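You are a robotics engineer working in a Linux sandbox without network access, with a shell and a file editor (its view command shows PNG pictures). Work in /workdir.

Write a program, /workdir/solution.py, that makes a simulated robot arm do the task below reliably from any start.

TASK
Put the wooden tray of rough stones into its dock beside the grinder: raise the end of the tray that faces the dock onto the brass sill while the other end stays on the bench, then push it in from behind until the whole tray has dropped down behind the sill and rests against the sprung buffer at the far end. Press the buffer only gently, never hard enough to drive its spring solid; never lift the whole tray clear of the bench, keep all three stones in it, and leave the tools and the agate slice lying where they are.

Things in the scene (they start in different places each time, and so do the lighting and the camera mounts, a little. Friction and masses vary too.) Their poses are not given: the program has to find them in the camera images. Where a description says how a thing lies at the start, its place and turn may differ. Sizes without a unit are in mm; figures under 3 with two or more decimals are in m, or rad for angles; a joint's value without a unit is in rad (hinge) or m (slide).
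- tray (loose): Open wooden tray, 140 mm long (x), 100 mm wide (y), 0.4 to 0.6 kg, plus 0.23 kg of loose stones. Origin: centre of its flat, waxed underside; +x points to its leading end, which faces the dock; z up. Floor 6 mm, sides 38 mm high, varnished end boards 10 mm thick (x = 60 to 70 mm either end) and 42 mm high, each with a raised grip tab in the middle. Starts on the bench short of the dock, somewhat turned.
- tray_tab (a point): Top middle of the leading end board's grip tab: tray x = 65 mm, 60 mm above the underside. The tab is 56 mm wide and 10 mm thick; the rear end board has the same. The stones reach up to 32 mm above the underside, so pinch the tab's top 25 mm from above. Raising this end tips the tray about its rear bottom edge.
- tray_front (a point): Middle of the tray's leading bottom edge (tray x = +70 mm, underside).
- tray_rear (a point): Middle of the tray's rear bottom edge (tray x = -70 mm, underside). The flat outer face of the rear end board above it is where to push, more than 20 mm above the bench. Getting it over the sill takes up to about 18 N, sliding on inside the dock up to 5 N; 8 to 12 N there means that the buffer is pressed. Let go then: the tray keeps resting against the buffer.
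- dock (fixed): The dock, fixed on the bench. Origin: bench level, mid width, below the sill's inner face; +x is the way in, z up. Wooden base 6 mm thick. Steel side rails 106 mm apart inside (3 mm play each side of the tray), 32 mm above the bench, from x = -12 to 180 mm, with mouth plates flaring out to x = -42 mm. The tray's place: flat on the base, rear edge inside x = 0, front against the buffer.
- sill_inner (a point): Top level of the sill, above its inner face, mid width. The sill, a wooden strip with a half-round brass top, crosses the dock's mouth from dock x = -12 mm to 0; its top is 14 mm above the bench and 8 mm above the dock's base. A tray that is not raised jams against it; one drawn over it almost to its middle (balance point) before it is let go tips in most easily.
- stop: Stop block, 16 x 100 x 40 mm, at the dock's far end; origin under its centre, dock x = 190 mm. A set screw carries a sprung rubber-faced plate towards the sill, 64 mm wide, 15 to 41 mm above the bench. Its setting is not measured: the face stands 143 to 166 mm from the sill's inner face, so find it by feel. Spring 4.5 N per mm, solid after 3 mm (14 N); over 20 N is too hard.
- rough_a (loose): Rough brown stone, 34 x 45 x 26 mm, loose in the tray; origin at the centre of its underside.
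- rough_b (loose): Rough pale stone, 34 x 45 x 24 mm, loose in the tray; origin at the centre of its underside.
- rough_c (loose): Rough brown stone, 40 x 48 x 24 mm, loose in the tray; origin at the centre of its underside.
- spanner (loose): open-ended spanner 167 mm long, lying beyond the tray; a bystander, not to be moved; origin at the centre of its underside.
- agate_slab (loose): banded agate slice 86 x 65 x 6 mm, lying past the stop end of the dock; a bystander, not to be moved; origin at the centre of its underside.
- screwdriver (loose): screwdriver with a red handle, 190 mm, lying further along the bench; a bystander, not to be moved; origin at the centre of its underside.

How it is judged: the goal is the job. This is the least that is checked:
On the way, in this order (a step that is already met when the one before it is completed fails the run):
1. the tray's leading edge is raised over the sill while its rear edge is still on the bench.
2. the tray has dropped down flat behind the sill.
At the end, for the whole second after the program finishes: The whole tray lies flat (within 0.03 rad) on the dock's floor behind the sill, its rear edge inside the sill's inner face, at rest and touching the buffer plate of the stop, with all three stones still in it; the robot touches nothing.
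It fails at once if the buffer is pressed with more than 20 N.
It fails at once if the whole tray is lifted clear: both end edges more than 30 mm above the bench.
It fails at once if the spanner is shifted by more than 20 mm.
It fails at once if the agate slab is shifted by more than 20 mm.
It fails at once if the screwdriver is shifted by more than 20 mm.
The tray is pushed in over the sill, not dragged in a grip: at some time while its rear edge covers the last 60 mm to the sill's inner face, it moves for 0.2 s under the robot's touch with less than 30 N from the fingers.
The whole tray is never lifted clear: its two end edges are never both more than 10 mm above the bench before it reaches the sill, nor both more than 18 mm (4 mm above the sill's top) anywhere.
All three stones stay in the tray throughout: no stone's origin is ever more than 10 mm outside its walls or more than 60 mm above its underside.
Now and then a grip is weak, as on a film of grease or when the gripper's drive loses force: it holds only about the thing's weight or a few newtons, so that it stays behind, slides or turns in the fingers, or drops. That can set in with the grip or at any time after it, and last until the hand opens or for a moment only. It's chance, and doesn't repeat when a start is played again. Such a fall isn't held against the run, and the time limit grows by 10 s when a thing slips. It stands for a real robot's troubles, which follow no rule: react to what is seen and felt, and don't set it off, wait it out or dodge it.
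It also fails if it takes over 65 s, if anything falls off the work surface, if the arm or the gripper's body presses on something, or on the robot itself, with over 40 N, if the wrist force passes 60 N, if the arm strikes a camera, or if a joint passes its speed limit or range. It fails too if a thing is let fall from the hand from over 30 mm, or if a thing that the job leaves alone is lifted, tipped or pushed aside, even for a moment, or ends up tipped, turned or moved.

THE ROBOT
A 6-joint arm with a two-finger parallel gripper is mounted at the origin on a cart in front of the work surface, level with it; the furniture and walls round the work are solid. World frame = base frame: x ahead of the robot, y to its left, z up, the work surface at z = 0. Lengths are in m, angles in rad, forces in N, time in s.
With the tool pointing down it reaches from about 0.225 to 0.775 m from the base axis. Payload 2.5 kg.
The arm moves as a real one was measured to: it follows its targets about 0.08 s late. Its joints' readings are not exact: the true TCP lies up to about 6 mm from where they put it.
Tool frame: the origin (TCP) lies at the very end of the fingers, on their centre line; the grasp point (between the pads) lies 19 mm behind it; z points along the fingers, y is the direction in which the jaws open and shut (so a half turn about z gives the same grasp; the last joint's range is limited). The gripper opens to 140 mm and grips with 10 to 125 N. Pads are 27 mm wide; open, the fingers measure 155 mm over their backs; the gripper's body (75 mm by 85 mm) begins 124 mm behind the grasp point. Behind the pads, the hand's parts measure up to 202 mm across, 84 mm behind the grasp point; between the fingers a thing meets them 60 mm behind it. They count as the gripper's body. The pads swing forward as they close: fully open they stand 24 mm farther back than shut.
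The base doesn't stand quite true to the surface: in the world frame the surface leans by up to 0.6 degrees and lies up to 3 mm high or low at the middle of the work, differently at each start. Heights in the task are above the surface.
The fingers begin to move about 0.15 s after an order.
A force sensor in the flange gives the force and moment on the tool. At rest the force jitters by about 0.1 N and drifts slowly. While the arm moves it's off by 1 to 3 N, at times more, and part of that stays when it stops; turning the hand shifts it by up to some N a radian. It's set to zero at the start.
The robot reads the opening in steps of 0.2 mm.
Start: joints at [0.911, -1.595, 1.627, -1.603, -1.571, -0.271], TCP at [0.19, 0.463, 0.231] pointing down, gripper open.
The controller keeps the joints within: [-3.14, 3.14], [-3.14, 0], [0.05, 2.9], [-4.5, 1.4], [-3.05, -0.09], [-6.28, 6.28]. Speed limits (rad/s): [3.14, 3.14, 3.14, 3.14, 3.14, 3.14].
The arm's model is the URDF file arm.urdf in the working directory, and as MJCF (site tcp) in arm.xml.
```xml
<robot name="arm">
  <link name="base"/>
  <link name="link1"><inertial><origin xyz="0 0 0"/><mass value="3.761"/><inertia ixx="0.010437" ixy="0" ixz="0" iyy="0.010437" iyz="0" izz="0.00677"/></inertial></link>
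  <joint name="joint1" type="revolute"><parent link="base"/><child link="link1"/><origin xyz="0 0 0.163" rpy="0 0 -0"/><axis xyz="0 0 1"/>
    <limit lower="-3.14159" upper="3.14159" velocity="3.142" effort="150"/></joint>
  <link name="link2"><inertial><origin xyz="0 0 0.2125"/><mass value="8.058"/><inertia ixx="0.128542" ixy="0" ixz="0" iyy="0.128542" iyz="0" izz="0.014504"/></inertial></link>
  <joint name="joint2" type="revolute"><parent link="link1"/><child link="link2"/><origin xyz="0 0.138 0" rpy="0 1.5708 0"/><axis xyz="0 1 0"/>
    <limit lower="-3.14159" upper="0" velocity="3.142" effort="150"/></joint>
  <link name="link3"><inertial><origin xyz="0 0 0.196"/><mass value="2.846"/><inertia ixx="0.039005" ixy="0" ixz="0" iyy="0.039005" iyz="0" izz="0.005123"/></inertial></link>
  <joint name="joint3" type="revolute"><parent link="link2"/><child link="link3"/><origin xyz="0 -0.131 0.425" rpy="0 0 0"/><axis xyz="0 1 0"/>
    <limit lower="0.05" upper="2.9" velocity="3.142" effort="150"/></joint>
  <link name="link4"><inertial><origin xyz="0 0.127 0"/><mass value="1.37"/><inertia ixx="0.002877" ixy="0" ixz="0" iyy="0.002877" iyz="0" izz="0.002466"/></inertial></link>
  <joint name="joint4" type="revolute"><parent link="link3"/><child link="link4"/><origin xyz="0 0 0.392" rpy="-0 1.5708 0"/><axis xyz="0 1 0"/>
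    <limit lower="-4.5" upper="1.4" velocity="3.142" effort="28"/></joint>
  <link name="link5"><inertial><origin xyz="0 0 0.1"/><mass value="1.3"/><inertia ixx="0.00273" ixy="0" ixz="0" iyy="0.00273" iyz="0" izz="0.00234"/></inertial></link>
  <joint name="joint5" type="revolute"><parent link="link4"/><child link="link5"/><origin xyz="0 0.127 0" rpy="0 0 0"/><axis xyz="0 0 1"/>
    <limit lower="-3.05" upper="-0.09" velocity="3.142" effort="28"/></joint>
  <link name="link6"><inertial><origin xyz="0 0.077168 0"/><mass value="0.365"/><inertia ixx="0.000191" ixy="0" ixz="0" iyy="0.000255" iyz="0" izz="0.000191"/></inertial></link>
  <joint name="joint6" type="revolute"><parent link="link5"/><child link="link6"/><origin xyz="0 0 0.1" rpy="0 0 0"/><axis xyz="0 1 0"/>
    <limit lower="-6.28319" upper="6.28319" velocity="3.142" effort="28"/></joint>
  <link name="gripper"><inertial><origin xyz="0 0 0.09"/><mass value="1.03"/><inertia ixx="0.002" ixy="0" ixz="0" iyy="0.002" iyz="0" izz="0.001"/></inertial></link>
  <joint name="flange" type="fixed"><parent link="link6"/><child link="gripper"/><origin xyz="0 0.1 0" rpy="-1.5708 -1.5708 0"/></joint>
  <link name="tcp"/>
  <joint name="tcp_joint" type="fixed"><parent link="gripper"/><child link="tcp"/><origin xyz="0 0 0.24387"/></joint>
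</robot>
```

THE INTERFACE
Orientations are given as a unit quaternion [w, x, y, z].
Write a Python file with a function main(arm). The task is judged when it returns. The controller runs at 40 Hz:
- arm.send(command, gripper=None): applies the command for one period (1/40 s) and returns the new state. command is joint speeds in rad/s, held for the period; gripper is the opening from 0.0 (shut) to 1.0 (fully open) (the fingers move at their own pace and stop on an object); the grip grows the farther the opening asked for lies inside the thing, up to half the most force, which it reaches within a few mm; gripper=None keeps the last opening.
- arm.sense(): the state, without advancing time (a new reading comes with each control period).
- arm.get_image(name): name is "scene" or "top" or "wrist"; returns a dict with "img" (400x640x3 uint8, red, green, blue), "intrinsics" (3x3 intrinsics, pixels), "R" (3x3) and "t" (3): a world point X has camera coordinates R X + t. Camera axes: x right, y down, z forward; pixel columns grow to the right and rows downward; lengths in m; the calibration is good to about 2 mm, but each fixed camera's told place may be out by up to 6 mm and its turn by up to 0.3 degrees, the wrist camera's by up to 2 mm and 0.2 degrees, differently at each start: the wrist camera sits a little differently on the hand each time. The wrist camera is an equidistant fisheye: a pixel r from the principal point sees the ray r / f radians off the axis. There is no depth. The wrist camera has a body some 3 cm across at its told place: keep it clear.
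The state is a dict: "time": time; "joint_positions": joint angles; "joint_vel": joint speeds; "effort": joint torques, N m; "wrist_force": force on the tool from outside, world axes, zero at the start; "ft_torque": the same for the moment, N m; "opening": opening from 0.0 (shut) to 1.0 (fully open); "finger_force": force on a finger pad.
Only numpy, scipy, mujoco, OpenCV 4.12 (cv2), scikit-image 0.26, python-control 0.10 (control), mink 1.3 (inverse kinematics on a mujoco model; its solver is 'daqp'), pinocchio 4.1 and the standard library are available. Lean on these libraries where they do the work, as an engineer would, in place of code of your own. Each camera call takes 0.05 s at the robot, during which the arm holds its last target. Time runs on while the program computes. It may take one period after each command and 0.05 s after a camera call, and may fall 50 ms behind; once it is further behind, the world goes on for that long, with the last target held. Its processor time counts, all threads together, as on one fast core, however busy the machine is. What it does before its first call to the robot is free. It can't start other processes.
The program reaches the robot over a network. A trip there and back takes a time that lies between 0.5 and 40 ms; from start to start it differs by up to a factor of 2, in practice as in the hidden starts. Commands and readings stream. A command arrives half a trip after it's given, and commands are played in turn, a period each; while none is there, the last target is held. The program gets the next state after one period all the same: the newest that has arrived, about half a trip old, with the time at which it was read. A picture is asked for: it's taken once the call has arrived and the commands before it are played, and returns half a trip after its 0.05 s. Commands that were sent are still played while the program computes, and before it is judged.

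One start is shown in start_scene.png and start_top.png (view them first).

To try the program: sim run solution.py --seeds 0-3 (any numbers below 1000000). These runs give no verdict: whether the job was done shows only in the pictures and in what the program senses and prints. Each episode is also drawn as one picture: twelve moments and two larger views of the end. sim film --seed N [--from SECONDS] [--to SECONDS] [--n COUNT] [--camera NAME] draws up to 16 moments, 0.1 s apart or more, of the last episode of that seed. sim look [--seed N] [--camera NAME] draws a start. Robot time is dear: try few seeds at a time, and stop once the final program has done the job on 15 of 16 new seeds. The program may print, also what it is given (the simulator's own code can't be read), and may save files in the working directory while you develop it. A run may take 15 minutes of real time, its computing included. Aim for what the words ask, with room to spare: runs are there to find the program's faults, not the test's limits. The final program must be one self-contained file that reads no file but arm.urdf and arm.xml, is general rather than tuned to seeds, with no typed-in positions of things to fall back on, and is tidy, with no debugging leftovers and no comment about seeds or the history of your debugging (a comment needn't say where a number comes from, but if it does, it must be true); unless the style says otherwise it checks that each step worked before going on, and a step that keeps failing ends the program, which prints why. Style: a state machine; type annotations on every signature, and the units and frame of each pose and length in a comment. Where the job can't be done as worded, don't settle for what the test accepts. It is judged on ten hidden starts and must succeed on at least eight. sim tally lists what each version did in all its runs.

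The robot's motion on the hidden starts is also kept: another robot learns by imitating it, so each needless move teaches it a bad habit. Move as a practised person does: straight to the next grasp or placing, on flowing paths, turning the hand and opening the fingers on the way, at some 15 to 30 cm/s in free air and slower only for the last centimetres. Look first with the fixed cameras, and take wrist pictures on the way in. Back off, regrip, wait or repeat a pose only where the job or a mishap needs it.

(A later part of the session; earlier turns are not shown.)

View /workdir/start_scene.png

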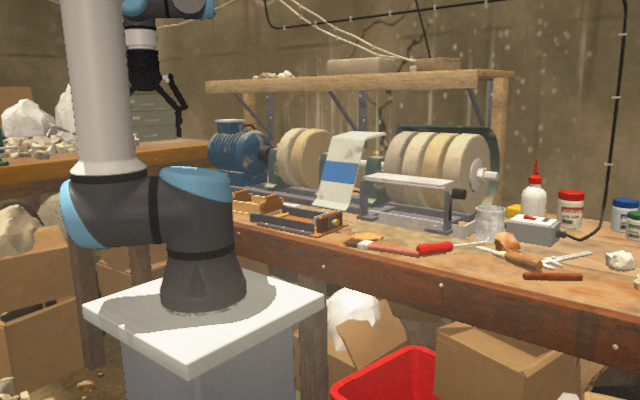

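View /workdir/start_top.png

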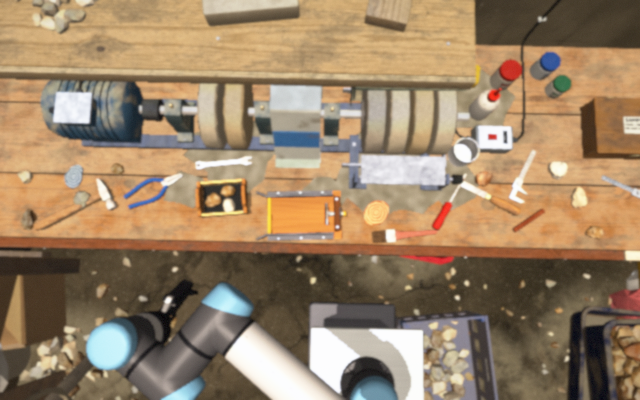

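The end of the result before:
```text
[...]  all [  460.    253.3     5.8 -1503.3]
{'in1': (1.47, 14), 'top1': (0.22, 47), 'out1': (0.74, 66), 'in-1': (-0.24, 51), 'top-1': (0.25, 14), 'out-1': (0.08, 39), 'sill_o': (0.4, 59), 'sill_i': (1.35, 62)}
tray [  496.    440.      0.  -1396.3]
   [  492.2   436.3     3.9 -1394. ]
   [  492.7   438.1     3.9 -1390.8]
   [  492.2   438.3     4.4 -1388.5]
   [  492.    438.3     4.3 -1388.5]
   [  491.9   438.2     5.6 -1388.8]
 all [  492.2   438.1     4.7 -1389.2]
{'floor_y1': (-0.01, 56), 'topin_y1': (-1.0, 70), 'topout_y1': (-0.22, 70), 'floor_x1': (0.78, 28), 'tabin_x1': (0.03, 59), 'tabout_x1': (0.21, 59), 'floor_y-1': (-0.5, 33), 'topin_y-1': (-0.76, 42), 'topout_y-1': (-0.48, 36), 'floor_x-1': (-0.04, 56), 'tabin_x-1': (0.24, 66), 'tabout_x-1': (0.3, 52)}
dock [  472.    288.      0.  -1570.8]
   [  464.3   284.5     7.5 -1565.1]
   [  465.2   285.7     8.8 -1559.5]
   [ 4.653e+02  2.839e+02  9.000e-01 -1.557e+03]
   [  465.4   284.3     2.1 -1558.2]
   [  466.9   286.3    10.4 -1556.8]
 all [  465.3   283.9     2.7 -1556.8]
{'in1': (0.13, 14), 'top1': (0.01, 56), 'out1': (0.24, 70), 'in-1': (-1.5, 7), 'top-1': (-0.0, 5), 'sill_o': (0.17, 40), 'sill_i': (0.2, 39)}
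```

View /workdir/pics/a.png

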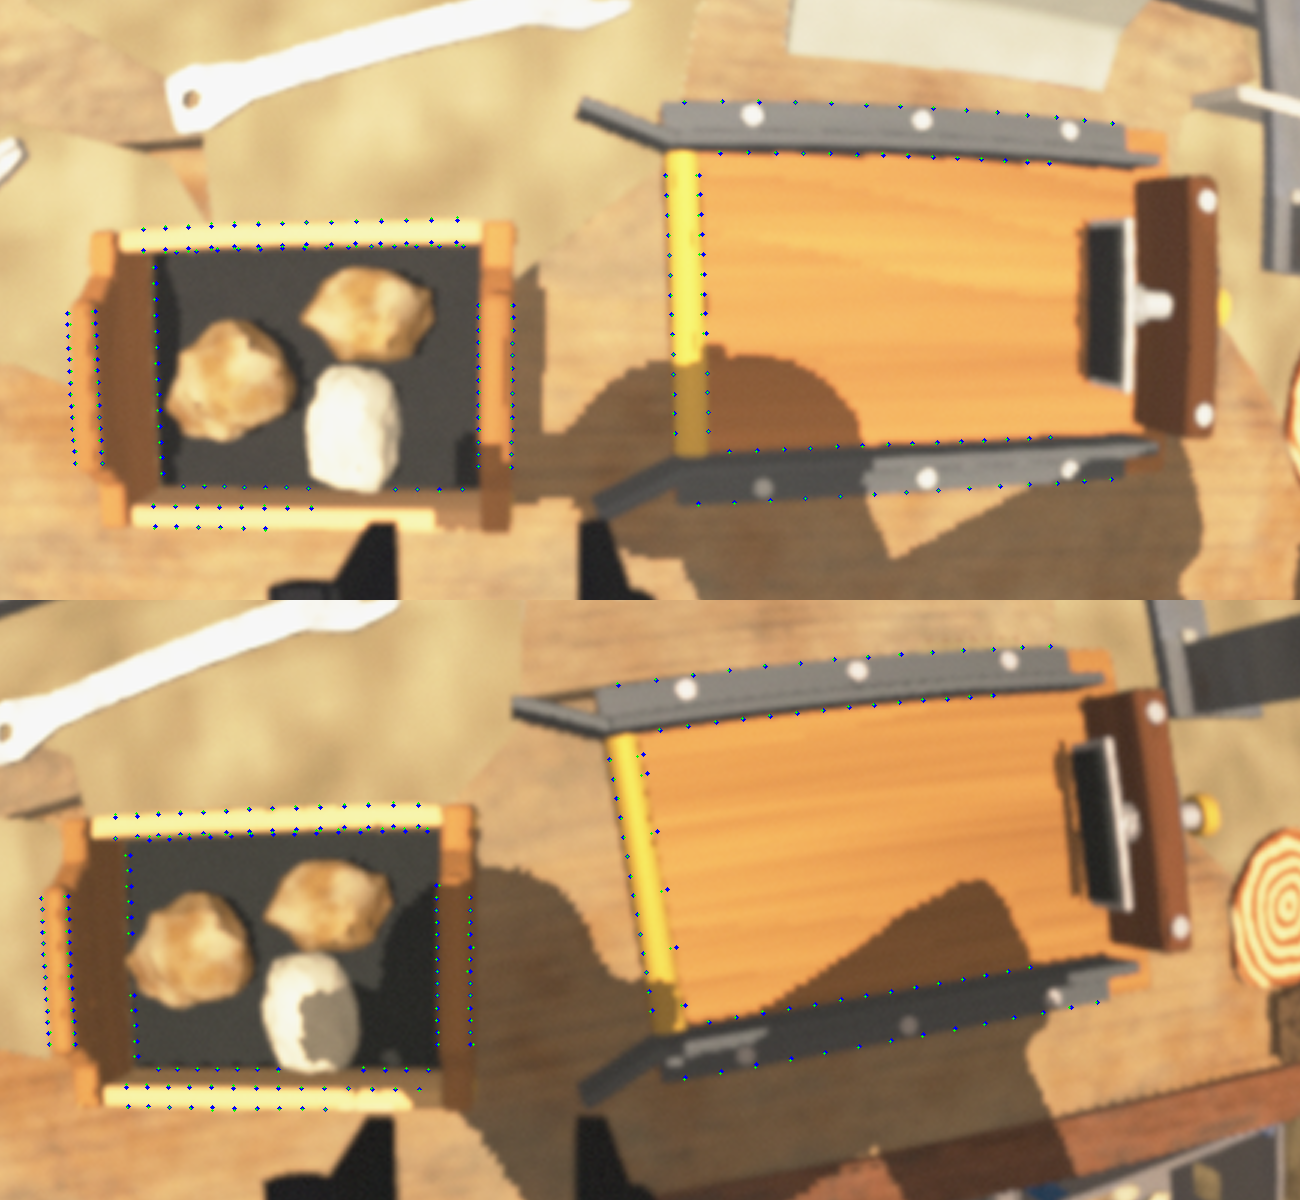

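```bash
cd /workdir; cat > solution.py <<'E'
"""Dock the tray of stones: raise its leading end onto the sill, then push it in up to the buffer.

Units are m, rad, s and N. A pose is [x, y, z, yaw, pitch]: yaw turns about the vertical, and a
positive pitch then raises the +x axis. Frames:
  world  the robot's base frame.
  dock   origin at bench level below the sill's inner face, +x the way in.
  tray   origin at the middle of the REAR bottom edge, +x towards the leading end.
  hand   origin at the TCP, +x the direction the jaws move in, +z from the fingers to the wrist.
"""
from __future__ import annotations

from dataclasses import dataclass
from enum import Enum, auto
from itertools import product
from typing import Any, Callable, Sequence

import cv2
import mujoco
import numpy as np
from scipy.interpolate import CubicHermiteSpline, PchipInterpolator
from scipy.spatial.transform import Rotation

Array = np.ndarray
X, Y, Z, YAW, PITCH = range(5)

PERIOD = 0.025            # s, one control period
MAX_JOINT_SPEED = 2.0     # rad/s
FULL_OPENING = 0.140      # m between the pads

# Geometry, m.
TRAY_LENGTH = 0.140
TAB_X = 0.135             # tray frame, middle of the leading tab
TAB_TOP = 0.060           # tray frame
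TAB_THICKNESS = 0.010
SILL_X = -0.006           # dock frame, crest of the sill
SILL_TOP = 0.014          # dock frame
DOCK_FLOOR = 0.006        # dock frame
FINGER_THICKNESS = 0.0075

# The pinch and the draw.
PINCH_Z = 0.039           # m, tray frame, height of the fingertips
OPEN_GAP = 0.036          # m between the pads, round the tab
PINCH_GAP = 0.0           # m, the gap asked for to hold the tab
CARRY_PITCH = 0.23        # rad, keeps the underside clear of the sill
MOUTH_X = -0.055          # m, dock frame: the leading edge is lined up by here
RELEASE_X = -0.084        # m, dock frame: the rear edge when the tray is nearly balanced on the sill

# The push.
PUSH_LEAN = 0.42          # rad, hand pitch, so that the fingertips touch before the rear tab does
PUSH_Z = 0.024            # m, tray frame, height of the fingertips on the rear board
CREEP_SPEED = 0.008       # m/s while feeling for the buffer
BUFFER_FORCE = 8.0        # N along the dock that tells the buffer is pressed
LAST_REAR_X = 0.033       # m, dock frame: the rear edge cannot get this far with the buffer in place

MAX_TRIES = 4             # per step


class Failure(Exception):
    """The job cannot go on; the message says why."""


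# ---------------------------------------------------------------- poses

def rotation(pose: Array) -> Array:
    """3x3 matrix from the pose's own frame to the frame it is given in."""
    cy, sy, cp, sp = np.cos(pose[YAW]), np.sin(pose[YAW]), np.cos(pose[PITCH]), np.sin(pose[PITCH])
    return np.array([[cy * cp, -sy, -cy * sp], [sy * cp, cy, -sy * sp], [sp, 0.0, cp]])


def place(pose: Array, points: Array | Sequence[float]) -> Array:
    """Points (m) of the pose's own frame, in the frame the pose is given in."""
    return np.asarray(points) @ rotation(pose).T + pose[:3]


def compose(parent: Array, child: Array | Sequence[float]) -> Array:
    """The pose `child`, given in `parent`, in the parent's outer frame (no yaw on top of a pitch)."""
    return np.r_[place(parent, child[:3]), parent[3:] + child[3:]]


def relative(parent: Array, pose: Array) -> Array:
    """Inverse of compose: `pose` in the frame of `parent`."""
    return np.r_[(pose[:3] - parent[:3]) @ rotation(parent), pose[3:] - parent[3:]]


def wrap(angle: float) -> float:
    """The same angle within -pi..pi, rad."""
    return (angle + np.pi) % (2 * np.pi) - np.pi


def resting_pitch(rear_x: float) -> float:
    """Pitch (rad) of a free tray whose rear edge lies on the bench at dock x = rear_x (m)."""
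    run = SILL_X - rear_x
    return float(np.arctan2(SILL_TOP, run)) if run < TRAY_LENGTH else 0.0


def path(points: Sequence[Array], spans: Sequence[float], start_rate: Array | float = 0.0,
         end_rate: Array | float = 0.0) -> Array:
    """One pose per period on a smooth curve through the points, `spans` s apart, without overshoot."""
    knots = np.r_[0.0, np.cumsum(spans)]
    rates = PchipInterpolator(knots, points).derivative()(knots)
    rates[0], rates[-1] = start_rate, end_rate
    times = np.linspace(0.0, knots[-1], max(2, round(knots[-1] / PERIOD)) + 1)[1:]
    return CubicHermiteSpline(knots, points, rates)(times)


# ---------------------------------------------------------------- vision

# Colour channels, as weights of red, green and blue.
BRIGHT, WOOD, BRASS = (0.6, 0.4, 0.0), (1.0, 0.0, -1.0), (-1.0, 2.0, -1.0)


@dataclass(frozen=True)
class View:
    """A picture with its calibration."""
    image: Array
    intrinsics: Array
    turn: Array       # world to camera
    shift: Array      # m, camera frame
    fisheye: bool

    def project(self, points: Array) -> Array:
        """Pixels (column, row) of world points (m)."""
        p = points @ self.turn.T + self.shift
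        if self.fisheye:
            radius = np.hypot(p[..., 0], p[..., 1]) + 1e-12
            scale = np.arctan2(radius, p[..., 2]) / radius
        else:
            scale = 1.0 / p[..., 2]
        return p[..., :2] * scale[..., None] * np.diag(self.intrinsics)[:2] + self.intrinsics[:2, 2]

    def sample(self, pixels: Array) -> Array:
        """Colours at a 2-D grid of pixels."""
        return cv2.remap(self.image, pixels.astype(np.float32), None, cv2.INTER_LINEAR,
                         borderMode=cv2.BORDER_REPLICATE)


class Model:
    """Points on the colour edges of a thing, and the boxes of it that can hide them (m, own frame)."""

    def __init__(self, edges: list[tuple], boxes: list[tuple]) -> None:
        """edges: (end, end, direction in which the channel rises, channel); boxes: (corner, corner)."""
        rows = []
        for first, last, rise, channel in edges:
            along = np.subtract(last, first)
            length = np.linalg.norm(along)
            rows += [(point, along / length, rise, channel)
                     for point in np.linspace(first, last, 2 + int(length / 0.007))]
        self.points, self.tangents, self.rises, self.channels = np.array(rows).transpose(1, 0, 2)
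        self.boxes = np.sort(np.array(boxes), axis=1) + np.array([[1e-5], [-1e-5]])

    def visible(self, eye: Array) -> Array:
        """Which points can be seen from `eye` (m, own frame)."""
        points = self.points[:, None, None]
        crossings = (self.boxes - points) / (eye - points)
        enter, leave = crossings.min(axis=2).max(axis=2), crossings.max(axis=2).min(axis=2)
        return ~((enter < leave) & (leave > 0)).any(axis=1)


def tray_model() -> Model:
    """The rims and the outline of the dark lining, tray frame."""
    edges, boxes = [], []
    for s in (1, -1):
        inner, outer = 0.070 + s * 0.060, 0.070 + s * 0.070
        edges += [((0.018, s * 0.044, 0.006), (0.122, s * 0.044, 0.006), (0, s, 0), WOOD),
                  ((0.018, s * 0.0435, 0.038), (0.122, s * 0.0435, 0.038), (0, s, 0), BRIGHT),
                  ((0.018, s * 0.0505, 0.038), (0.122, s * 0.0505, 0.038), (0, -s, 0), BRIGHT),
                  ((inner, -0.038, 0.006), (inner, 0.038, 0.006), (s, 0, 0), WOOD),
                  ((inner, -0.024, TAB_TOP), (inner, 0.024, TAB_TOP), (s, 0, 0), BRIGHT),
                  ((outer, -0.024, TAB_TOP), (outer, 0.024, TAB_TOP), (-s, 0, 0), WOOD)]
        edges += [((inner, side * 0.034, 0.042), (inner, side * 0.042, 0.042), (s, 0, 0), BRIGHT)
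                  for side in (1, -1)]
        boxes += [((0.010, s * 0.044, 0.0), (0.130, s * 0.050, 0.038)),
                  ((inner, -0.050, 0.0), (outer, 0.050, 0.042)),
                  ((inner, -0.028, 0.042), (outer, 0.028, TAB_TOP))]
    return Model(edges, boxes)


def dock_model() -> Model:
    """The outline of the grey rails with their flanges, and the brass sill, dock frame."""
    edges = [((-0.0115, -0.045, 0.010), (-0.0115, 0.045, 0.010), (1, 0, 0), BRASS),
             ((-0.0005, -0.045, 0.010), (-0.0005, 0.045, 0.010), (-1, 0, 0), BRASS)]
    boxes = []
    for s in (1, -1):
        edges += [((0.008, s * 0.053, DOCK_FLOOR), (0.140, s * 0.053, DOCK_FLOOR), (0, -s, 0), WOOD),
                  ((-0.004, s * 0.071, 0.008), (0.170, s * 0.071, 0.008), (0, s, 0), WOOD)]
        boxes += [((-0.012, s * 0.053, 0.0), (0.180, s * 0.056, 0.032))]
    return Model(edges, boxes)


TRAY_MODEL, DOCK_MODEL = tray_model(), dock_model()

PLAN_CELL = 0.005  # m
PLAN_X, PLAN_Y = np.arange(0.22, 0.78, PLAN_CELL), np.arange(-0.70, 0.70, PLAN_CELL)  # m, world: the reach


def plan_view(view: View, height: float) -> Array:
    """The picture redrawn on the level plane `height` m above the bench."""
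    x, y = np.meshgrid(PLAN_X, PLAN_Y, indexing="ij")
    return view.sample(view.project(np.stack([x, y, np.full_like(x, height)], axis=-1)))


def find_bands(feature: Array, contrasts: list[tuple]) -> tuple[float, Array]:
    """Score and world pose of the best match of a doubly symmetric pattern in a plan view.

    Each contrast is a band that is high in `feature` and one that is low; a band is the range of
    |x| and of |y| (m) about the pattern's middle. The weakest contrast is the score.
    """
    axis = np.arange(-22, 23) * PLAN_CELL
    x, y = np.meshgrid(axis, axis, indexing="ij")
    best, pose = -np.inf, np.zeros(5)
    for yaw in np.arange(0.0, np.pi, np.pi / 30):
        a, b = np.abs(x * np.cos(yaw) + y * np.sin(yaw)), np.abs(y * np.cos(yaw) - x * np.sin(yaw))
        responses = []
        for bands in contrasts:
            high, low = (np.clip(np.min([a - a0, a1 - a, b - b0, b1 - b], axis=0) / PLAN_CELL + 0.5, 0, 1)
                         for a0, a1, b0, b1 in bands)
            responses.append(cv2.filter2D(feature, -1, high / high.sum() - low / low.sum()))
        score = np.min(responses, axis=0)
        i, j = np.unravel_index(score.argmax(), score.shape)
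        if score[i, j] > best:
            best, pose = float(score[i, j]), np.array([PLAN_X[i], PLAN_Y[j], 0.0, yaw, 0.0])
    return best, pose


def survey(view: View) -> tuple[Array, Array] | None:
    """Rough world poses of the tray and the dock in the top picture, or None if one is not there."""
    rims = np.log(plan_view(view, 0.038)[..., 0] + 20)
    tray_score, tray = find_bands(rims, [((-1, 0.060, 0.044, 0.050), (-1, 0.055, 0.036, 0.042)),
                                         ((0.060, 0.070, -1, 0.045), (0.050, 0.058, -1, 0.040))])
    colour = plan_view(view, 0.015)
    warmth = (colour[..., 0] - colour[..., 2]) / (colour.sum(axis=-1) + 30)
    dock_score, dock = find_bands(warmth, [((-1, 0.075, 0.034, 0.050), (-1, 0.085, 0.056, 0.066))])
    if tray_score < 0.2 or dock_score < 0.1:
        return None
    heading = np.arctan2(dock[Y] - tray[Y], dock[X] - tray[X])
    for pose in (tray, dock):
        pose[YAW] = heading + wrap(2 * (pose[YAW] - heading)) / 2
    return compose(tray, [-TRAY_LENGTH / 2, 0, 0, 0, 0]), compose(dock, [-0.080, 0, 0, 0, 0])


PROFILE_STEP = 0.5  # px


def edge_profiles(view: View, model: Model, pose: Array, reach: float) -> tuple[Array, Array, Array]:
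    """Look across each visible edge point of the model, at a world pose, `reach` px to either side.

    Returns the offsets (px), the channel's slope at each for each point, and how far each point
    moves across its edge (px) per unit of each pose element.
    """
    pixels = view.project(place(pose, model.points))
    along = view.project(place(pose, model.points + 1e-3 * model.tangents)) - pixels
    rising = view.project(place(pose, model.points + 1e-3 * model.rises)) - pixels
    normals = along[:, ::-1] * [-1, 1] / np.linalg.norm(along, axis=1, keepdims=True)
    normals *= np.sign((normals * rising).sum(axis=1, keepdims=True))
    moved = view.project(np.array([place(pose + step, model.points) for step in 1e-4 * np.eye(5)]))
    jacobian = ((moved - pixels) * normals).sum(axis=2).T / 1e-4

    height, width = view.image.shape[:2]
    above_fingers = pixels[:, 1] < 208 + 0.62 * np.maximum(0, np.abs(pixels[:, 0] - 315) - 45)
    in_frame = ((pixels > 2) & (pixels < [width - 3, height - 3])).all(axis=1)
    eye = (-view.turn.T @ view.shift - pose[:3]) @ rotation(pose)
    seen = model.visible(eye) & above_fingers & in_frame
    offsets = np.arange(-reach, reach + 1e-6, PROFILE_STEP)
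    if not seen.any():
        return offsets, np.zeros((1, len(offsets))), np.zeros((1, 5))
    rays = pixels[seen, None] + offsets[:, None] * normals[seen, None]
    step = view.sample(rays + 0.8 * normals[seen, None]) - view.sample(rays - 0.8 * normals[seen, None])
    return offsets, np.einsum("ijk,ik->ij", step, model.channels[seen]) / 1.6, jacobian[seen]


def fit(view: View, model: Model, guess: Array, z_doubt: float, pitch_doubt: float) -> tuple[Array, float]:
    """World pose of a model in a wrist picture, and the share of its edge points that were found.

    The guess may be 20 mm and 0.1 rad out; its height and pitch are held to within the doubts (m, rad).
    """
    offsets, slopes, jacobian = edge_profiles(view, model, guess, 40.0)
    votes = cv2.GaussianBlur(np.tanh(slopes / 12), (0, 1), 2.0)
    shifts = np.arange(-0.021, 0.022, 0.003)
    trials = np.array(np.meshgrid(shifts, shifts, 0.0, np.arange(-0.1, 0.11, 0.025), 0.0)).reshape(5, -1)
    columns = np.clip(((jacobian @ trials - offsets[0]) / PROFILE_STEP).round().astype(int), 0, len(offsets) - 1)
    pose = guess + trials[:, np.take_along_axis(votes, columns, axis=1).sum(axis=0).argmax()]

    prior = np.diag(np.array([0.05, 0.05, z_doubt, 0.3, pitch_doubt]) ** -2.0)
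    for reach in (5.0, 4.0, 3.0, 2.5):
        offsets, slopes, jacobian = edge_profiles(view, model, pose, reach)
        peaks = slopes.argmax(axis=1)
        found = (slopes.max(axis=1) > 4) & (peaks > 0) & (peaks < len(offsets) - 1)
        misses = offsets[peaks]
        for _ in range(4):
            weighted = jacobian.T * found / (1 + (4 * misses / reach) ** 2)
            step = np.linalg.solve(weighted @ jacobian + prior, weighted @ misses + prior @ (guess - pose))
            pose, misses = pose + step, misses - jacobian @ step
    return pose, float((found & (np.abs(misses) < 1.2)).sum() / max(len(misses), 50))


# ---------------------------------------------------------------- the arm

class Robot:
    """Streams hand poses (world frame) to the arm and keeps its latest readings."""

    TOOL_IN_HAND = np.array([[0.0, 1.0, 0.0], [1.0, 0.0, 0.0], [0.0, 0.0, -1.0]])

    def __init__(self, arm: Any) -> None:
        self.model = mujoco.MjModel.from_xml_path("arm.xml")
        self.data = mujoco.MjData(self.model)
        self.arm = arm
        self.state = arm.sense()
        self.joints = np.array(self.state["joint_positions"])  # rad, the controller's target
        self.pose = self.hand_pose(self.joints)                # world frame, the hand's target
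        self.rate = np.zeros(5)                                # the target's change per s
        self.gap_order = FULL_OPENING                          # m

    @property
    def force(self) -> Array:
        """Force on the hand, N, world axes."""
        return np.asarray(self.state["wrist_force"])

    @property
    def gap(self) -> float:
        """Distance between the pads, m."""
        return self.state["opening"] * FULL_OPENING

    @property
    def measured_pose(self) -> Array:
        """World pose of the hand by the joints' readings."""
        return self.hand_pose(self.state["joint_positions"])

    def tool_frame(self, joints: Array) -> tuple[Array, Array]:
        """Position (m) and rotation matrix of the tool frame, world frame."""
        self.data.qpos[:] = joints
        mujoco.mj_kinematics(self.model, self.data)
        site = self.data.site("tcp")
        return site.xpos.copy(), site.xmat.reshape(3, 3).copy()

    def hand_pose(self, joints: Array) -> Array:
        """World pose of the hand for the given joint angles (rad)."""
        position, turn = self.tool_frame(joints)
        return np.r_[position, np.arctan2(turn[1, 1], turn[0, 1]), np.arcsin(turn[2, 1])]

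    def step(self, pose: Array) -> None:
        """Spend one period moving the hand's target to a nearby world pose."""
        joints, jacobian = self.joints.copy(), np.zeros((6, 6))
        wanted = rotation(pose) @ self.TOOL_IN_HAND
        for _ in range(2):
            position, turn = self.tool_frame(joints)
            mujoco.mj_comPos(self.model, self.data)
            mujoco.mj_jacSite(self.model, self.data, jacobian[:3], jacobian[3:], self.model.site("tcp").id)
            error = np.r_[pose[:3] - position, Rotation.from_matrix(wanted @ turn.T).as_rotvec()]
            joints += np.linalg.solve(jacobian, error)
        if (joints < self.model.jnt_range[:, 0]).any() or (joints > self.model.jnt_range[:, 1]).any():
            raise Failure("the hand's path leaves the joints' range")
        speeds = (joints - self.joints) / PERIOD
        speeds /= max(1.0, np.abs(speeds).max() / MAX_JOINT_SPEED)
        self.state = self.arm.send(speeds, self.gap_order / FULL_OPENING)
        self.joints += speeds * PERIOD
        self.pose, self.rate = pose, (pose - self.pose) / PERIOD

    def follow(self, poses: Sequence[Array], stop: Callable[[], bool] | None = None) -> bool:
        """Run through world poses. If `stop` comes true, stay where the hand is and return False."""
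        for pose in poses:
            self.step(pose)
            if stop is not None and stop():
                self.halt()
                return False
        return True

    def halt(self) -> None:
        """Take the target, which runs ahead of the hand, back to where the hand is."""
        self.follow(np.linspace(self.pose, self.measured_pose, 3)[1:])
        self.rate = np.zeros(5)

    def wait(self, done: Callable[[], bool], timeout: float) -> bool:
        """Hold still until `done` comes true, for at most `timeout` s."""
        for _ in range(round(timeout / PERIOD)):
            if done():
                return True
            self.step(self.pose)
        return done()

    def look(self, camera: str) -> View:
        """Take a picture."""
        shot = self.arm.get_image(camera)
        return View(np.asarray(shot["img"], np.float32), np.asarray(shot["intrinsics"]),
                    np.asarray(shot["R"]), np.asarray(shot["t"]), camera == "wrist")


# ---------------------------------------------------------------- the job

class State(Enum):
    SURVEY = auto()
    APPROACH = auto()
    PINCH = auto()
    DRAW = auto()
    RELEASE = auto()
    GO_BEHIND = auto()
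    PUSH = auto()
    WITHDRAW = auto()
    RECOVER = auto()
    DONE = auto()


class Docking:
    """The state machine. Each state's method does its step, checks it, and names the next state."""

    def __init__(self, robot: Robot) -> None:
        self.robot = robot
        self.tray = np.zeros(5)        # world frame, best estimate
        self.dock = np.zeros(5)        # world frame, best estimate
        self.idle_force = np.zeros(3)  # N, world axes: the sensor's reading with nothing touched
        self.trouble = ""

    def run(self) -> None:
        """Go from state to state until the job is done or a step has failed too often."""
        steps = {State.SURVEY: self.survey, State.APPROACH: self.approach, State.PINCH: self.pinch,
                 State.DRAW: self.draw, State.RELEASE: self.release, State.GO_BEHIND: self.go_behind,
                 State.PUSH: self.push, State.WITHDRAW: self.withdraw, State.RECOVER: self.recover}
        tries = dict.fromkeys(steps, 0)
        state = State.SURVEY
        while state is not State.DONE:
            tries[state] += 1
            if tries[state] > MAX_TRIES:
                raise Failure(f"{state.name} was tried {MAX_TRIES} times; last trouble: {self.trouble}")
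            state = steps[state]()

    def setback(self, trouble: str, state: State = State.RECOVER) -> State:
        """Report a step that did not work and name the state that deals with it."""
        self.trouble = trouble
        print(f"{self.robot.state['time']:.1f} s: {trouble}")
        return state

    def load(self) -> Array:
        """Force of contact on the hand, N, dock axes."""
        return (self.robot.force - self.idle_force) @ rotation(self.dock)

    def bumped(self) -> bool:
        """Whether the hand has run into something on a move through free air."""
        return bool(np.linalg.norm(self.load()) > 12.0)

    def viewpoint(self) -> Array:
        """World pose of the hand from which the wrist camera sees tray and dock past the fingers."""
        level = np.r_[self.tray[:PITCH], 0.0]
        return compose(level, [TAB_X, -0.035, 0.125, 0.0, 0.0])

    def survey(self) -> State:
        """Find the tray and the dock with the top camera."""
        poses = survey(self.robot.look("top"))
        if poses is None:
            return self.setback("the top camera does not show both the tray and the dock", State.SURVEY)
        self.tray, self.dock = poses
        return State.APPROACH

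    def approach(self) -> State:
        """Fly towards the tab, and measure the tray and the dock with the wrist camera in passing."""
        robot, goal = self.robot, self.viewpoint()
        robot.gap_order = OPEN_GAP
        span = max(0.5, np.linalg.norm(goal[:3] - robot.pose[:3]) / 0.21)
        onward = np.r_[rotation(goal) @ [0.0, 0.07, -0.06], 0.0, 0.0] * robot.pose[Z].__gt__(goal[Z] + 0.02)
        if not robot.follow(path([robot.pose, goal], [span], end_rate=onward), self.bumped):
            raise Failure("the hand ran into something on its way to the tray")
        view = robot.look("wrist")
        tray, tray_found = fit(view, TRAY_MODEL, self.tray, 0.01, 0.005)
        self.dock[Z] = tray[Z]
        dock, dock_found = fit(view, DOCK_MODEL, self.dock, 0.0005, 0.002)
        print('DBG', tray_found, dock_found, (tray-self.tray).round(4), (dock-self.dock).round(4), relative(dock,tray).round(4))
        if min(tray_found, dock_found) < 0.45:
            return self.setback("the wrist camera does not show the tray and the dock", State.APPROACH)
        self.tray, self.dock = tray, dock
        self.tray[PITCH] = self.dock[PITCH] = 0.0
        return State.PINCH

    def pinch(self) -> State:
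        """Come down over the leading tab and close the fingers on it."""
        robot = self.robot
        above = compose(self.tray, [TAB_X, 0.0, TAB_TOP + 0.012, 0.0, 0.0])
        down = path([robot.pose, above, compose(self.tray, [TAB_X, 0.0, PINCH_Z, 0.0, 0.0])], [0.5, 0.5], robot.rate)
        self.idle_force = robot.force
        if not robot.follow(down[:-4], self.bumped):
            return self.setback("a finger met something on its way down to the tab")
        robot.gap_order = PINCH_GAP
        robot.follow(down[-4:])
        self.idle_force = robot.force
        if not robot.wait(lambda: self.holding() and robot.state["finger_force"] > 15.0, 1.0):
            return self.setback("the fingers did not get hold of the tab")
        return State.DRAW

    def holding(self) -> bool:
        """Whether the pads are as far apart as the tab is thick."""
        return abs(self.robot.gap - TAB_THICKNESS) < 0.004

    def draw_failed(self) -> bool:
        """Whether the tab is lost or the tray is caught."""
        return not self.holding() or bool(np.linalg.norm(self.load()) > 20.0)

    def draw(self) -> State:
        """Raise the leading end, line it up with the mouth, and draw it over the sill."""
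        robot = self.robot
        grip = relative(self.tray, robot.pose)
        start = relative(self.dock, self.tray)
        front = place(start, [TRAY_LENGTH, 0.0, 0.0])

        def hand_pose(lead: Array) -> Array:
            """World pose of the hand; `lead` has the leading edge's x, y and the rear edge's z, dock frame."""
            tray = lead.copy()
            tray[:2] -= TRAY_LENGTH * rotation(lead)[:2, 0]
            return compose(compose(self.dock, tray), grip)

        # The rear edge trails behind and swings into line last, so that it sweeps little of the bench.
        z, mouth_x = start[Z], max(front[X], MOUTH_X)
        trail = np.clip(np.arctan2(-start[Y], mouth_x - start[X]), -0.10, 0.10)
        end_pitch = resting_pitch(RELEASE_X)
        end_x = RELEASE_X + TRAY_LENGTH * np.cos(end_pitch)
        leads = [np.array([front[X], front[Y], z, start[YAW], start[PITCH]]),
                 np.array([mouth_x, 0.0, z, trail, CARRY_PITCH]),
                 np.array([0.010, 0.0, z, 0.0, CARRY_PITCH]),
                 np.array([end_x - 0.004, 0.0, z, 0.0, CARRY_PITCH - 0.01]),
                 np.array([end_x, 0.0, z, 0.0, end_pitch])]
        spans = [0.7 + np.linalg.norm(leads[1][:2] - leads[0][:2]) / 0.16, 0.8, 0.55, 0.4]
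        drawn = robot.follow([hand_pose(lead) for lead in path(leads, spans)], self.draw_failed)
        self.tray = compose(robot.pose, relative(grip, np.zeros(5)))
        if not drawn:
            return self.setback("the tray caught on something" if self.holding() else "the tab slipped out of the fingers")
        return State.RELEASE

    def open_fingers(self) -> None:
        """Let go of the tab."""
        self.robot.gap_order = OPEN_GAP
        self.robot.wait(lambda: self.robot.gap > OPEN_GAP - 0.012, 1.0)

    def release(self) -> State:
        """Let go, and see that the tray lies on the sill."""
        self.open_fingers()
        tray, found = fit(self.robot.look("wrist"), TRAY_MODEL, self.tray, 0.001, 0.03)
        print('DBG', found, relative(self.dock, self.tray).round(4), relative(self.dock, tray).round(4))
        if found < 0.45:
            return self.setback("the tray is not where the hand left it")
        self.tray = tray
        if not self.ready_to_push():
            return self.setback("the tray does not lie far enough over the sill")
        return State.GO_BEHIND

    def ready_to_push(self) -> bool:
        """Whether the tray is between the rails and well over the sill."""
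        tray = relative(self.dock, self.tray)
        return tray[X] > RELEASE_X - 0.015 and abs(tray[Y]) < 0.015 and abs(tray[YAW]) < 0.15

    def push_pose(self, face_x: float, height: float) -> Array:
        """World pose of the hand with the front of its fingertips at dock x = face_x, z = height (m)."""
        return compose(self.dock, [face_x - FINGER_THICKNESS * np.cos(PUSH_LEAN), 0.0, height, 0.0, PUSH_LEAN])

    def rear_face(self) -> Array:
        """The point of the rear board to push on, m, dock frame."""
        return place(relative(self.dock, self.tray), [0.0, 0.0, PUSH_Z])

    def go_behind(self) -> State:
        """Arc back over the tray to just behind its rear board, shutting the fingers on the way."""
        robot, face = self.robot, self.rear_face()
        self.idle_force = robot.force
        rear_top = place(relative(self.dock, self.tray), [0.0, 0.0, TAB_TOP])
        clear = compose(robot.pose, [0.0, 0.0, 0.032, 0.0, 0.0])
        over = self.push_pose(rear_top[X] - 0.010, rear_top[Z] + 0.018)
        behind = self.push_pose(face[X] - 0.024, face[Z] + 0.018)
        arc = path([robot.pose, clear, over, behind, self.push_pose(face[X] - 0.010, face[Z] + 0.002)],
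                   [0.3, 0.7, 0.25, 0.3], end_rate=np.r_[rotation(self.dock) @ [0.04, 0, 0], 0, 0])
        free = robot.follow(arc[:10], self.bumped)
        if free:
            robot.gap_order = 0.0
            free = robot.follow(arc[10:], self.bumped)
        return State.PUSH if free else self.setback("the hand met something on its way behind the tray")

    def push(self) -> State:
        """Push the tray over the sill, then feel for the buffer."""
        robot, face = self.robot, self.rear_face()
        self.idle_force = robot.force
        creep = np.r_[rotation(self.dock) @ [CREEP_SPEED, 0.0, 0.0], 0.0, 0.0]
        # The fingertips ride up with the rear board as the tray tips, and down again as it leaves the sill.
        marks = [(-0.050, 0.018, 0.07), (-0.014, 0.015, 0.07), (-0.002, 0.008, 0.02)]  # x, rear edge's z, speed
        poses, spans = [robot.pose], []
        for x, z, speed in marks:
            if x > face[X]:
                poses.append(self.push_pose(x, z + PUSH_Z))
                spans.append(np.linalg.norm(poses[-1][:2] - poses[-2][:2]) / speed)
        if spans and not robot.follow(path(poses, spans, robot.rate, creep), lambda: self.load()[X] < -25.0):
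            return self.setback("the tray jammed on its way over the sill")
        end = self.push_pose(LAST_REAR_X, DOCK_FLOOR + PUSH_Z)
        count = round(np.linalg.norm(end[:3] - robot.pose[:3]) / CREEP_SPEED / PERIOD)
        if robot.follow(np.linspace(robot.pose, end, count + 1)[1:], lambda: self.load()[X] < -BUFFER_FORCE):
            return self.setback("the buffer was not felt")
        face_x = relative(self.dock, robot.pose)[X] + FINGER_THICKNESS * np.cos(PUSH_LEAN)
        self.tray = compose(self.dock, [face_x, 0.0, DOCK_FLOOR, 0.0, 0.0])
        return State.WITHDRAW

    def withdraw(self) -> State:
        """Ease off the buffer, leave the tray, and see that it lies flat behind the sill."""
        robot = self.robot
        start = relative(self.dock, robot.pose)
        moves = [[0.0, 0.0, 0.0, 0.0, 0.0], [-0.003, 0.0, 0.0, 0.0, 0.0], [-0.022, 0.0, 0.050, 0.0, 0.0]]
        robot.follow(path([compose(self.dock, start + move) for move in moves], [0.35, 0.55]))
        tray, found = fit(robot.look("wrist"), TRAY_MODEL, self.tray, 0.001, 0.03)
        seat = relative(self.dock, tray)
        print('DBG', found, relative(self.dock, self.tray).round(4), seat.round(4))
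        if found < 0.45 or seat[X] < 0.0 or abs(seat[PITCH]) > 0.03:
            return self.setback("the tray is not seen lying flat behind the sill")
        print(f"docked, the rear edge {1000 * seat[X]:.0f} mm inside the sill")
        return State.DONE

    def recover(self) -> State:
        raise Failure("no recovery")


def main(arm: Any) -> None:
    """Do the job, or print why it could not be done."""
    try:
        Docking(Robot(arm)).run()
    except Failure as failure:
        print(f"gave up: {failure}")
E
cat > devtail.py <<'E'

import pickle as _p, time as _t
_main=main
class _Rec:
    def __init__(s,arm): s.a=arm;s.log=[];s.pics=[];s.marks=[]
    def sense(s): return s.a.sense()
    def send(s,c,g=None):
        st=s.a.send(c,g);s.log.append((np.array(c),g,st));return st
    def get_image(s,n):
        d=s.a.get_image(n);s.pics.append((len(s.log),n,d));return d
def main(arm):
    r=_Rec(arm);keep={}
    for n in ('survey','approach','pinch','draw','line_up','release','go_behind','push','withdraw','recover'):
        if not hasattr(Docking,n): continue
        def w(f,n):
            def g(self):
                r.marks.append((n,len(r.log),self.tray.copy(),self.dock.copy()));return f(self)
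            return g
        setattr(Docking,n,w(getattr(Docking,n),n))
    try: _main(r)
    finally:
        name=f'data/r_{_t.time_ns()}.pkl';print(name)
        _p.dump(dict(log=r.log,pics=r.pics,marks=r.marks),open(name,'wb'))
E
cat > offline.py <<'E'
import numpy as np,pickle,glob,time
from solution import *
def V(s,f): return View(np.asarray(s['img'],'f4'),np.asarray(s['intrinsics']),np.asarray(s['R']),np.asarray(s['t']),f)
if __name__=='__main__':
  np.set_printoptions(suppress=True,linewidth=200)
  for f in sorted(glob.glob('data/p1*')):
    d=pickle.load(open(f,'rb'));t0=time.process_time();t,k=survey(V(d['top'],False));print('survey',time.process_time()-t0,t.round(3),k.round(3))
    for p in d['pics']:
        t0=time.process_time();v=V(p[1],True);a,fa=fit(v,TRAY_MODEL,t,.01,.005);k[2]=a[2];b,fb=fit(v,DOCK_MODEL,k,.0005,.002)
        print((a*1e3).round(1),round(fa,2),(b*1e3).round(1),round(fb,2),round(time.process_time()-t0,3))
E
OMP_NUM_THREADS=1 python offline.py
```

```text
survey 0.306868873 [ 0.5    0.51   0.    -1.571  0.   ] [ 0.522  0.295  0.    -1.466  0.   ]
[  497.6   509.8     6.9 -1583.8    -2.8] 0.99 [  519.4   302.8     7.3 -1525.5     0.4] 1.0 0.026
[  498.2   510.7     7.9 -1583.1    -5.5] 0.88 [  520.    303.8     8.7 -1522.5     0.8] 1.0 0.018
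[  498.    510.9     7.9 -1585.     -6.4] 0.96 [  520.2   303.9     8.7 -1522.5     0.8] 0.99 0.02
[  498.1   511.      7.4 -1586.7    -6.3] 0.94 [  520.1   303.8     8.3 -1521.3     0.9] 0.99 0.019
[  497.    513.8     3.  -1580.     -1.8] 0.88 [  521.2   303.      3.6 -1525.4     1.1] 0.66 0.015
survey 0.311287101 [ 0.52   0.478  0.    -1.78   0.   ] [ 0.51   0.26   0.    -1.571  0.   ]
[  520.1   482.      1.6 -1755.     -3.8] 0.95 [  508.1   274.8     2.  -1569.9     0.5] 1.0 0.022
[  521.3   482.5     3.2 -1753.7    -5.6] 0.82 [  509.4   273.9     3.7 -1568.8     0.6] 0.87 0.029
[  521.5   483.      1.2 -1757.9    -5.8] 0.86 [  509.7   276.8     2.2 -1569.5     1.3] 0.88 0.03
[  521.2   482.9     1.5 -1754.3    -5.5] 0.86 [  509.7   276.7     2.5 -1569.3     1.2] 0.87 0.027
[  521.    482.5     3.8 -1758.6    -4. ] 0.86 [  509.9   276.7     4.1 -1565.5     0.1] 0.9 0.02
survey 0.33671425600000027 [ 0.512  0.5    0.    -1.676  0.   ] [ 0.452  0.265  0.    -1.466  0.   ]
[  512.1   495.8     2.3 -1625.5    -1.7] 0.89 [  458.    251.5     2.9 -1503.7     0.6] 0.96 0.026
[  514.    496.9     2.9 -1626.9    -3. ] 0.85 [  458.7   253.9     3.4 -1500.3     0.7] 0.71 0.023
[  514.    497.      2.6 -1624.6    -2.8] 0.93 [  458.8   254.2     3.  -1500.2     0.6] 0.58 0.018
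[  514.    497.1     2.4 -1624.     -2.4] 0.91 [  458.7   254.2     2.8 -1500.4     0.6] 0.58 0.021
[  513.7   497.      3.3 -1628.1    -1.2] 0.99 [  461.6   253.9     3.6 -1509.1     0.4] 0.62 0.016
survey 0.33354124799999996 [ 0.48   0.508  0.    -1.361  0.   ] [ 0.475  0.275  0.    -1.571  0.   ]
[  479.7   505.4     2.9 -1393.8    -0.9] 0.91 [  464.6   283.4     3.5 -1563.8     0.7] 1.0 0.022
[  480.2   507.1     3.1 -1393.2     1.1] 0.87 [  465.5   284.6     3.4 -1562.5     0.4] 1.0 0.023
[  479.1   507.5     3.4 -1390.9    -2.9] 0.9 [  465.5   284.9     3.6 -1559.9     0.3] 0.95 0.02
[  479.1   507.6     3.2 -1392.5    -3. ] 0.85 [  465.5   284.9     3.4 -1560.1     0.4] 0.93 0.02
[  478.5   507.3     4.9 -1387.4    -0.6] 0.94 [  466.3   285.2     5.  -1557.9     0. ] 0.6 0.013
```

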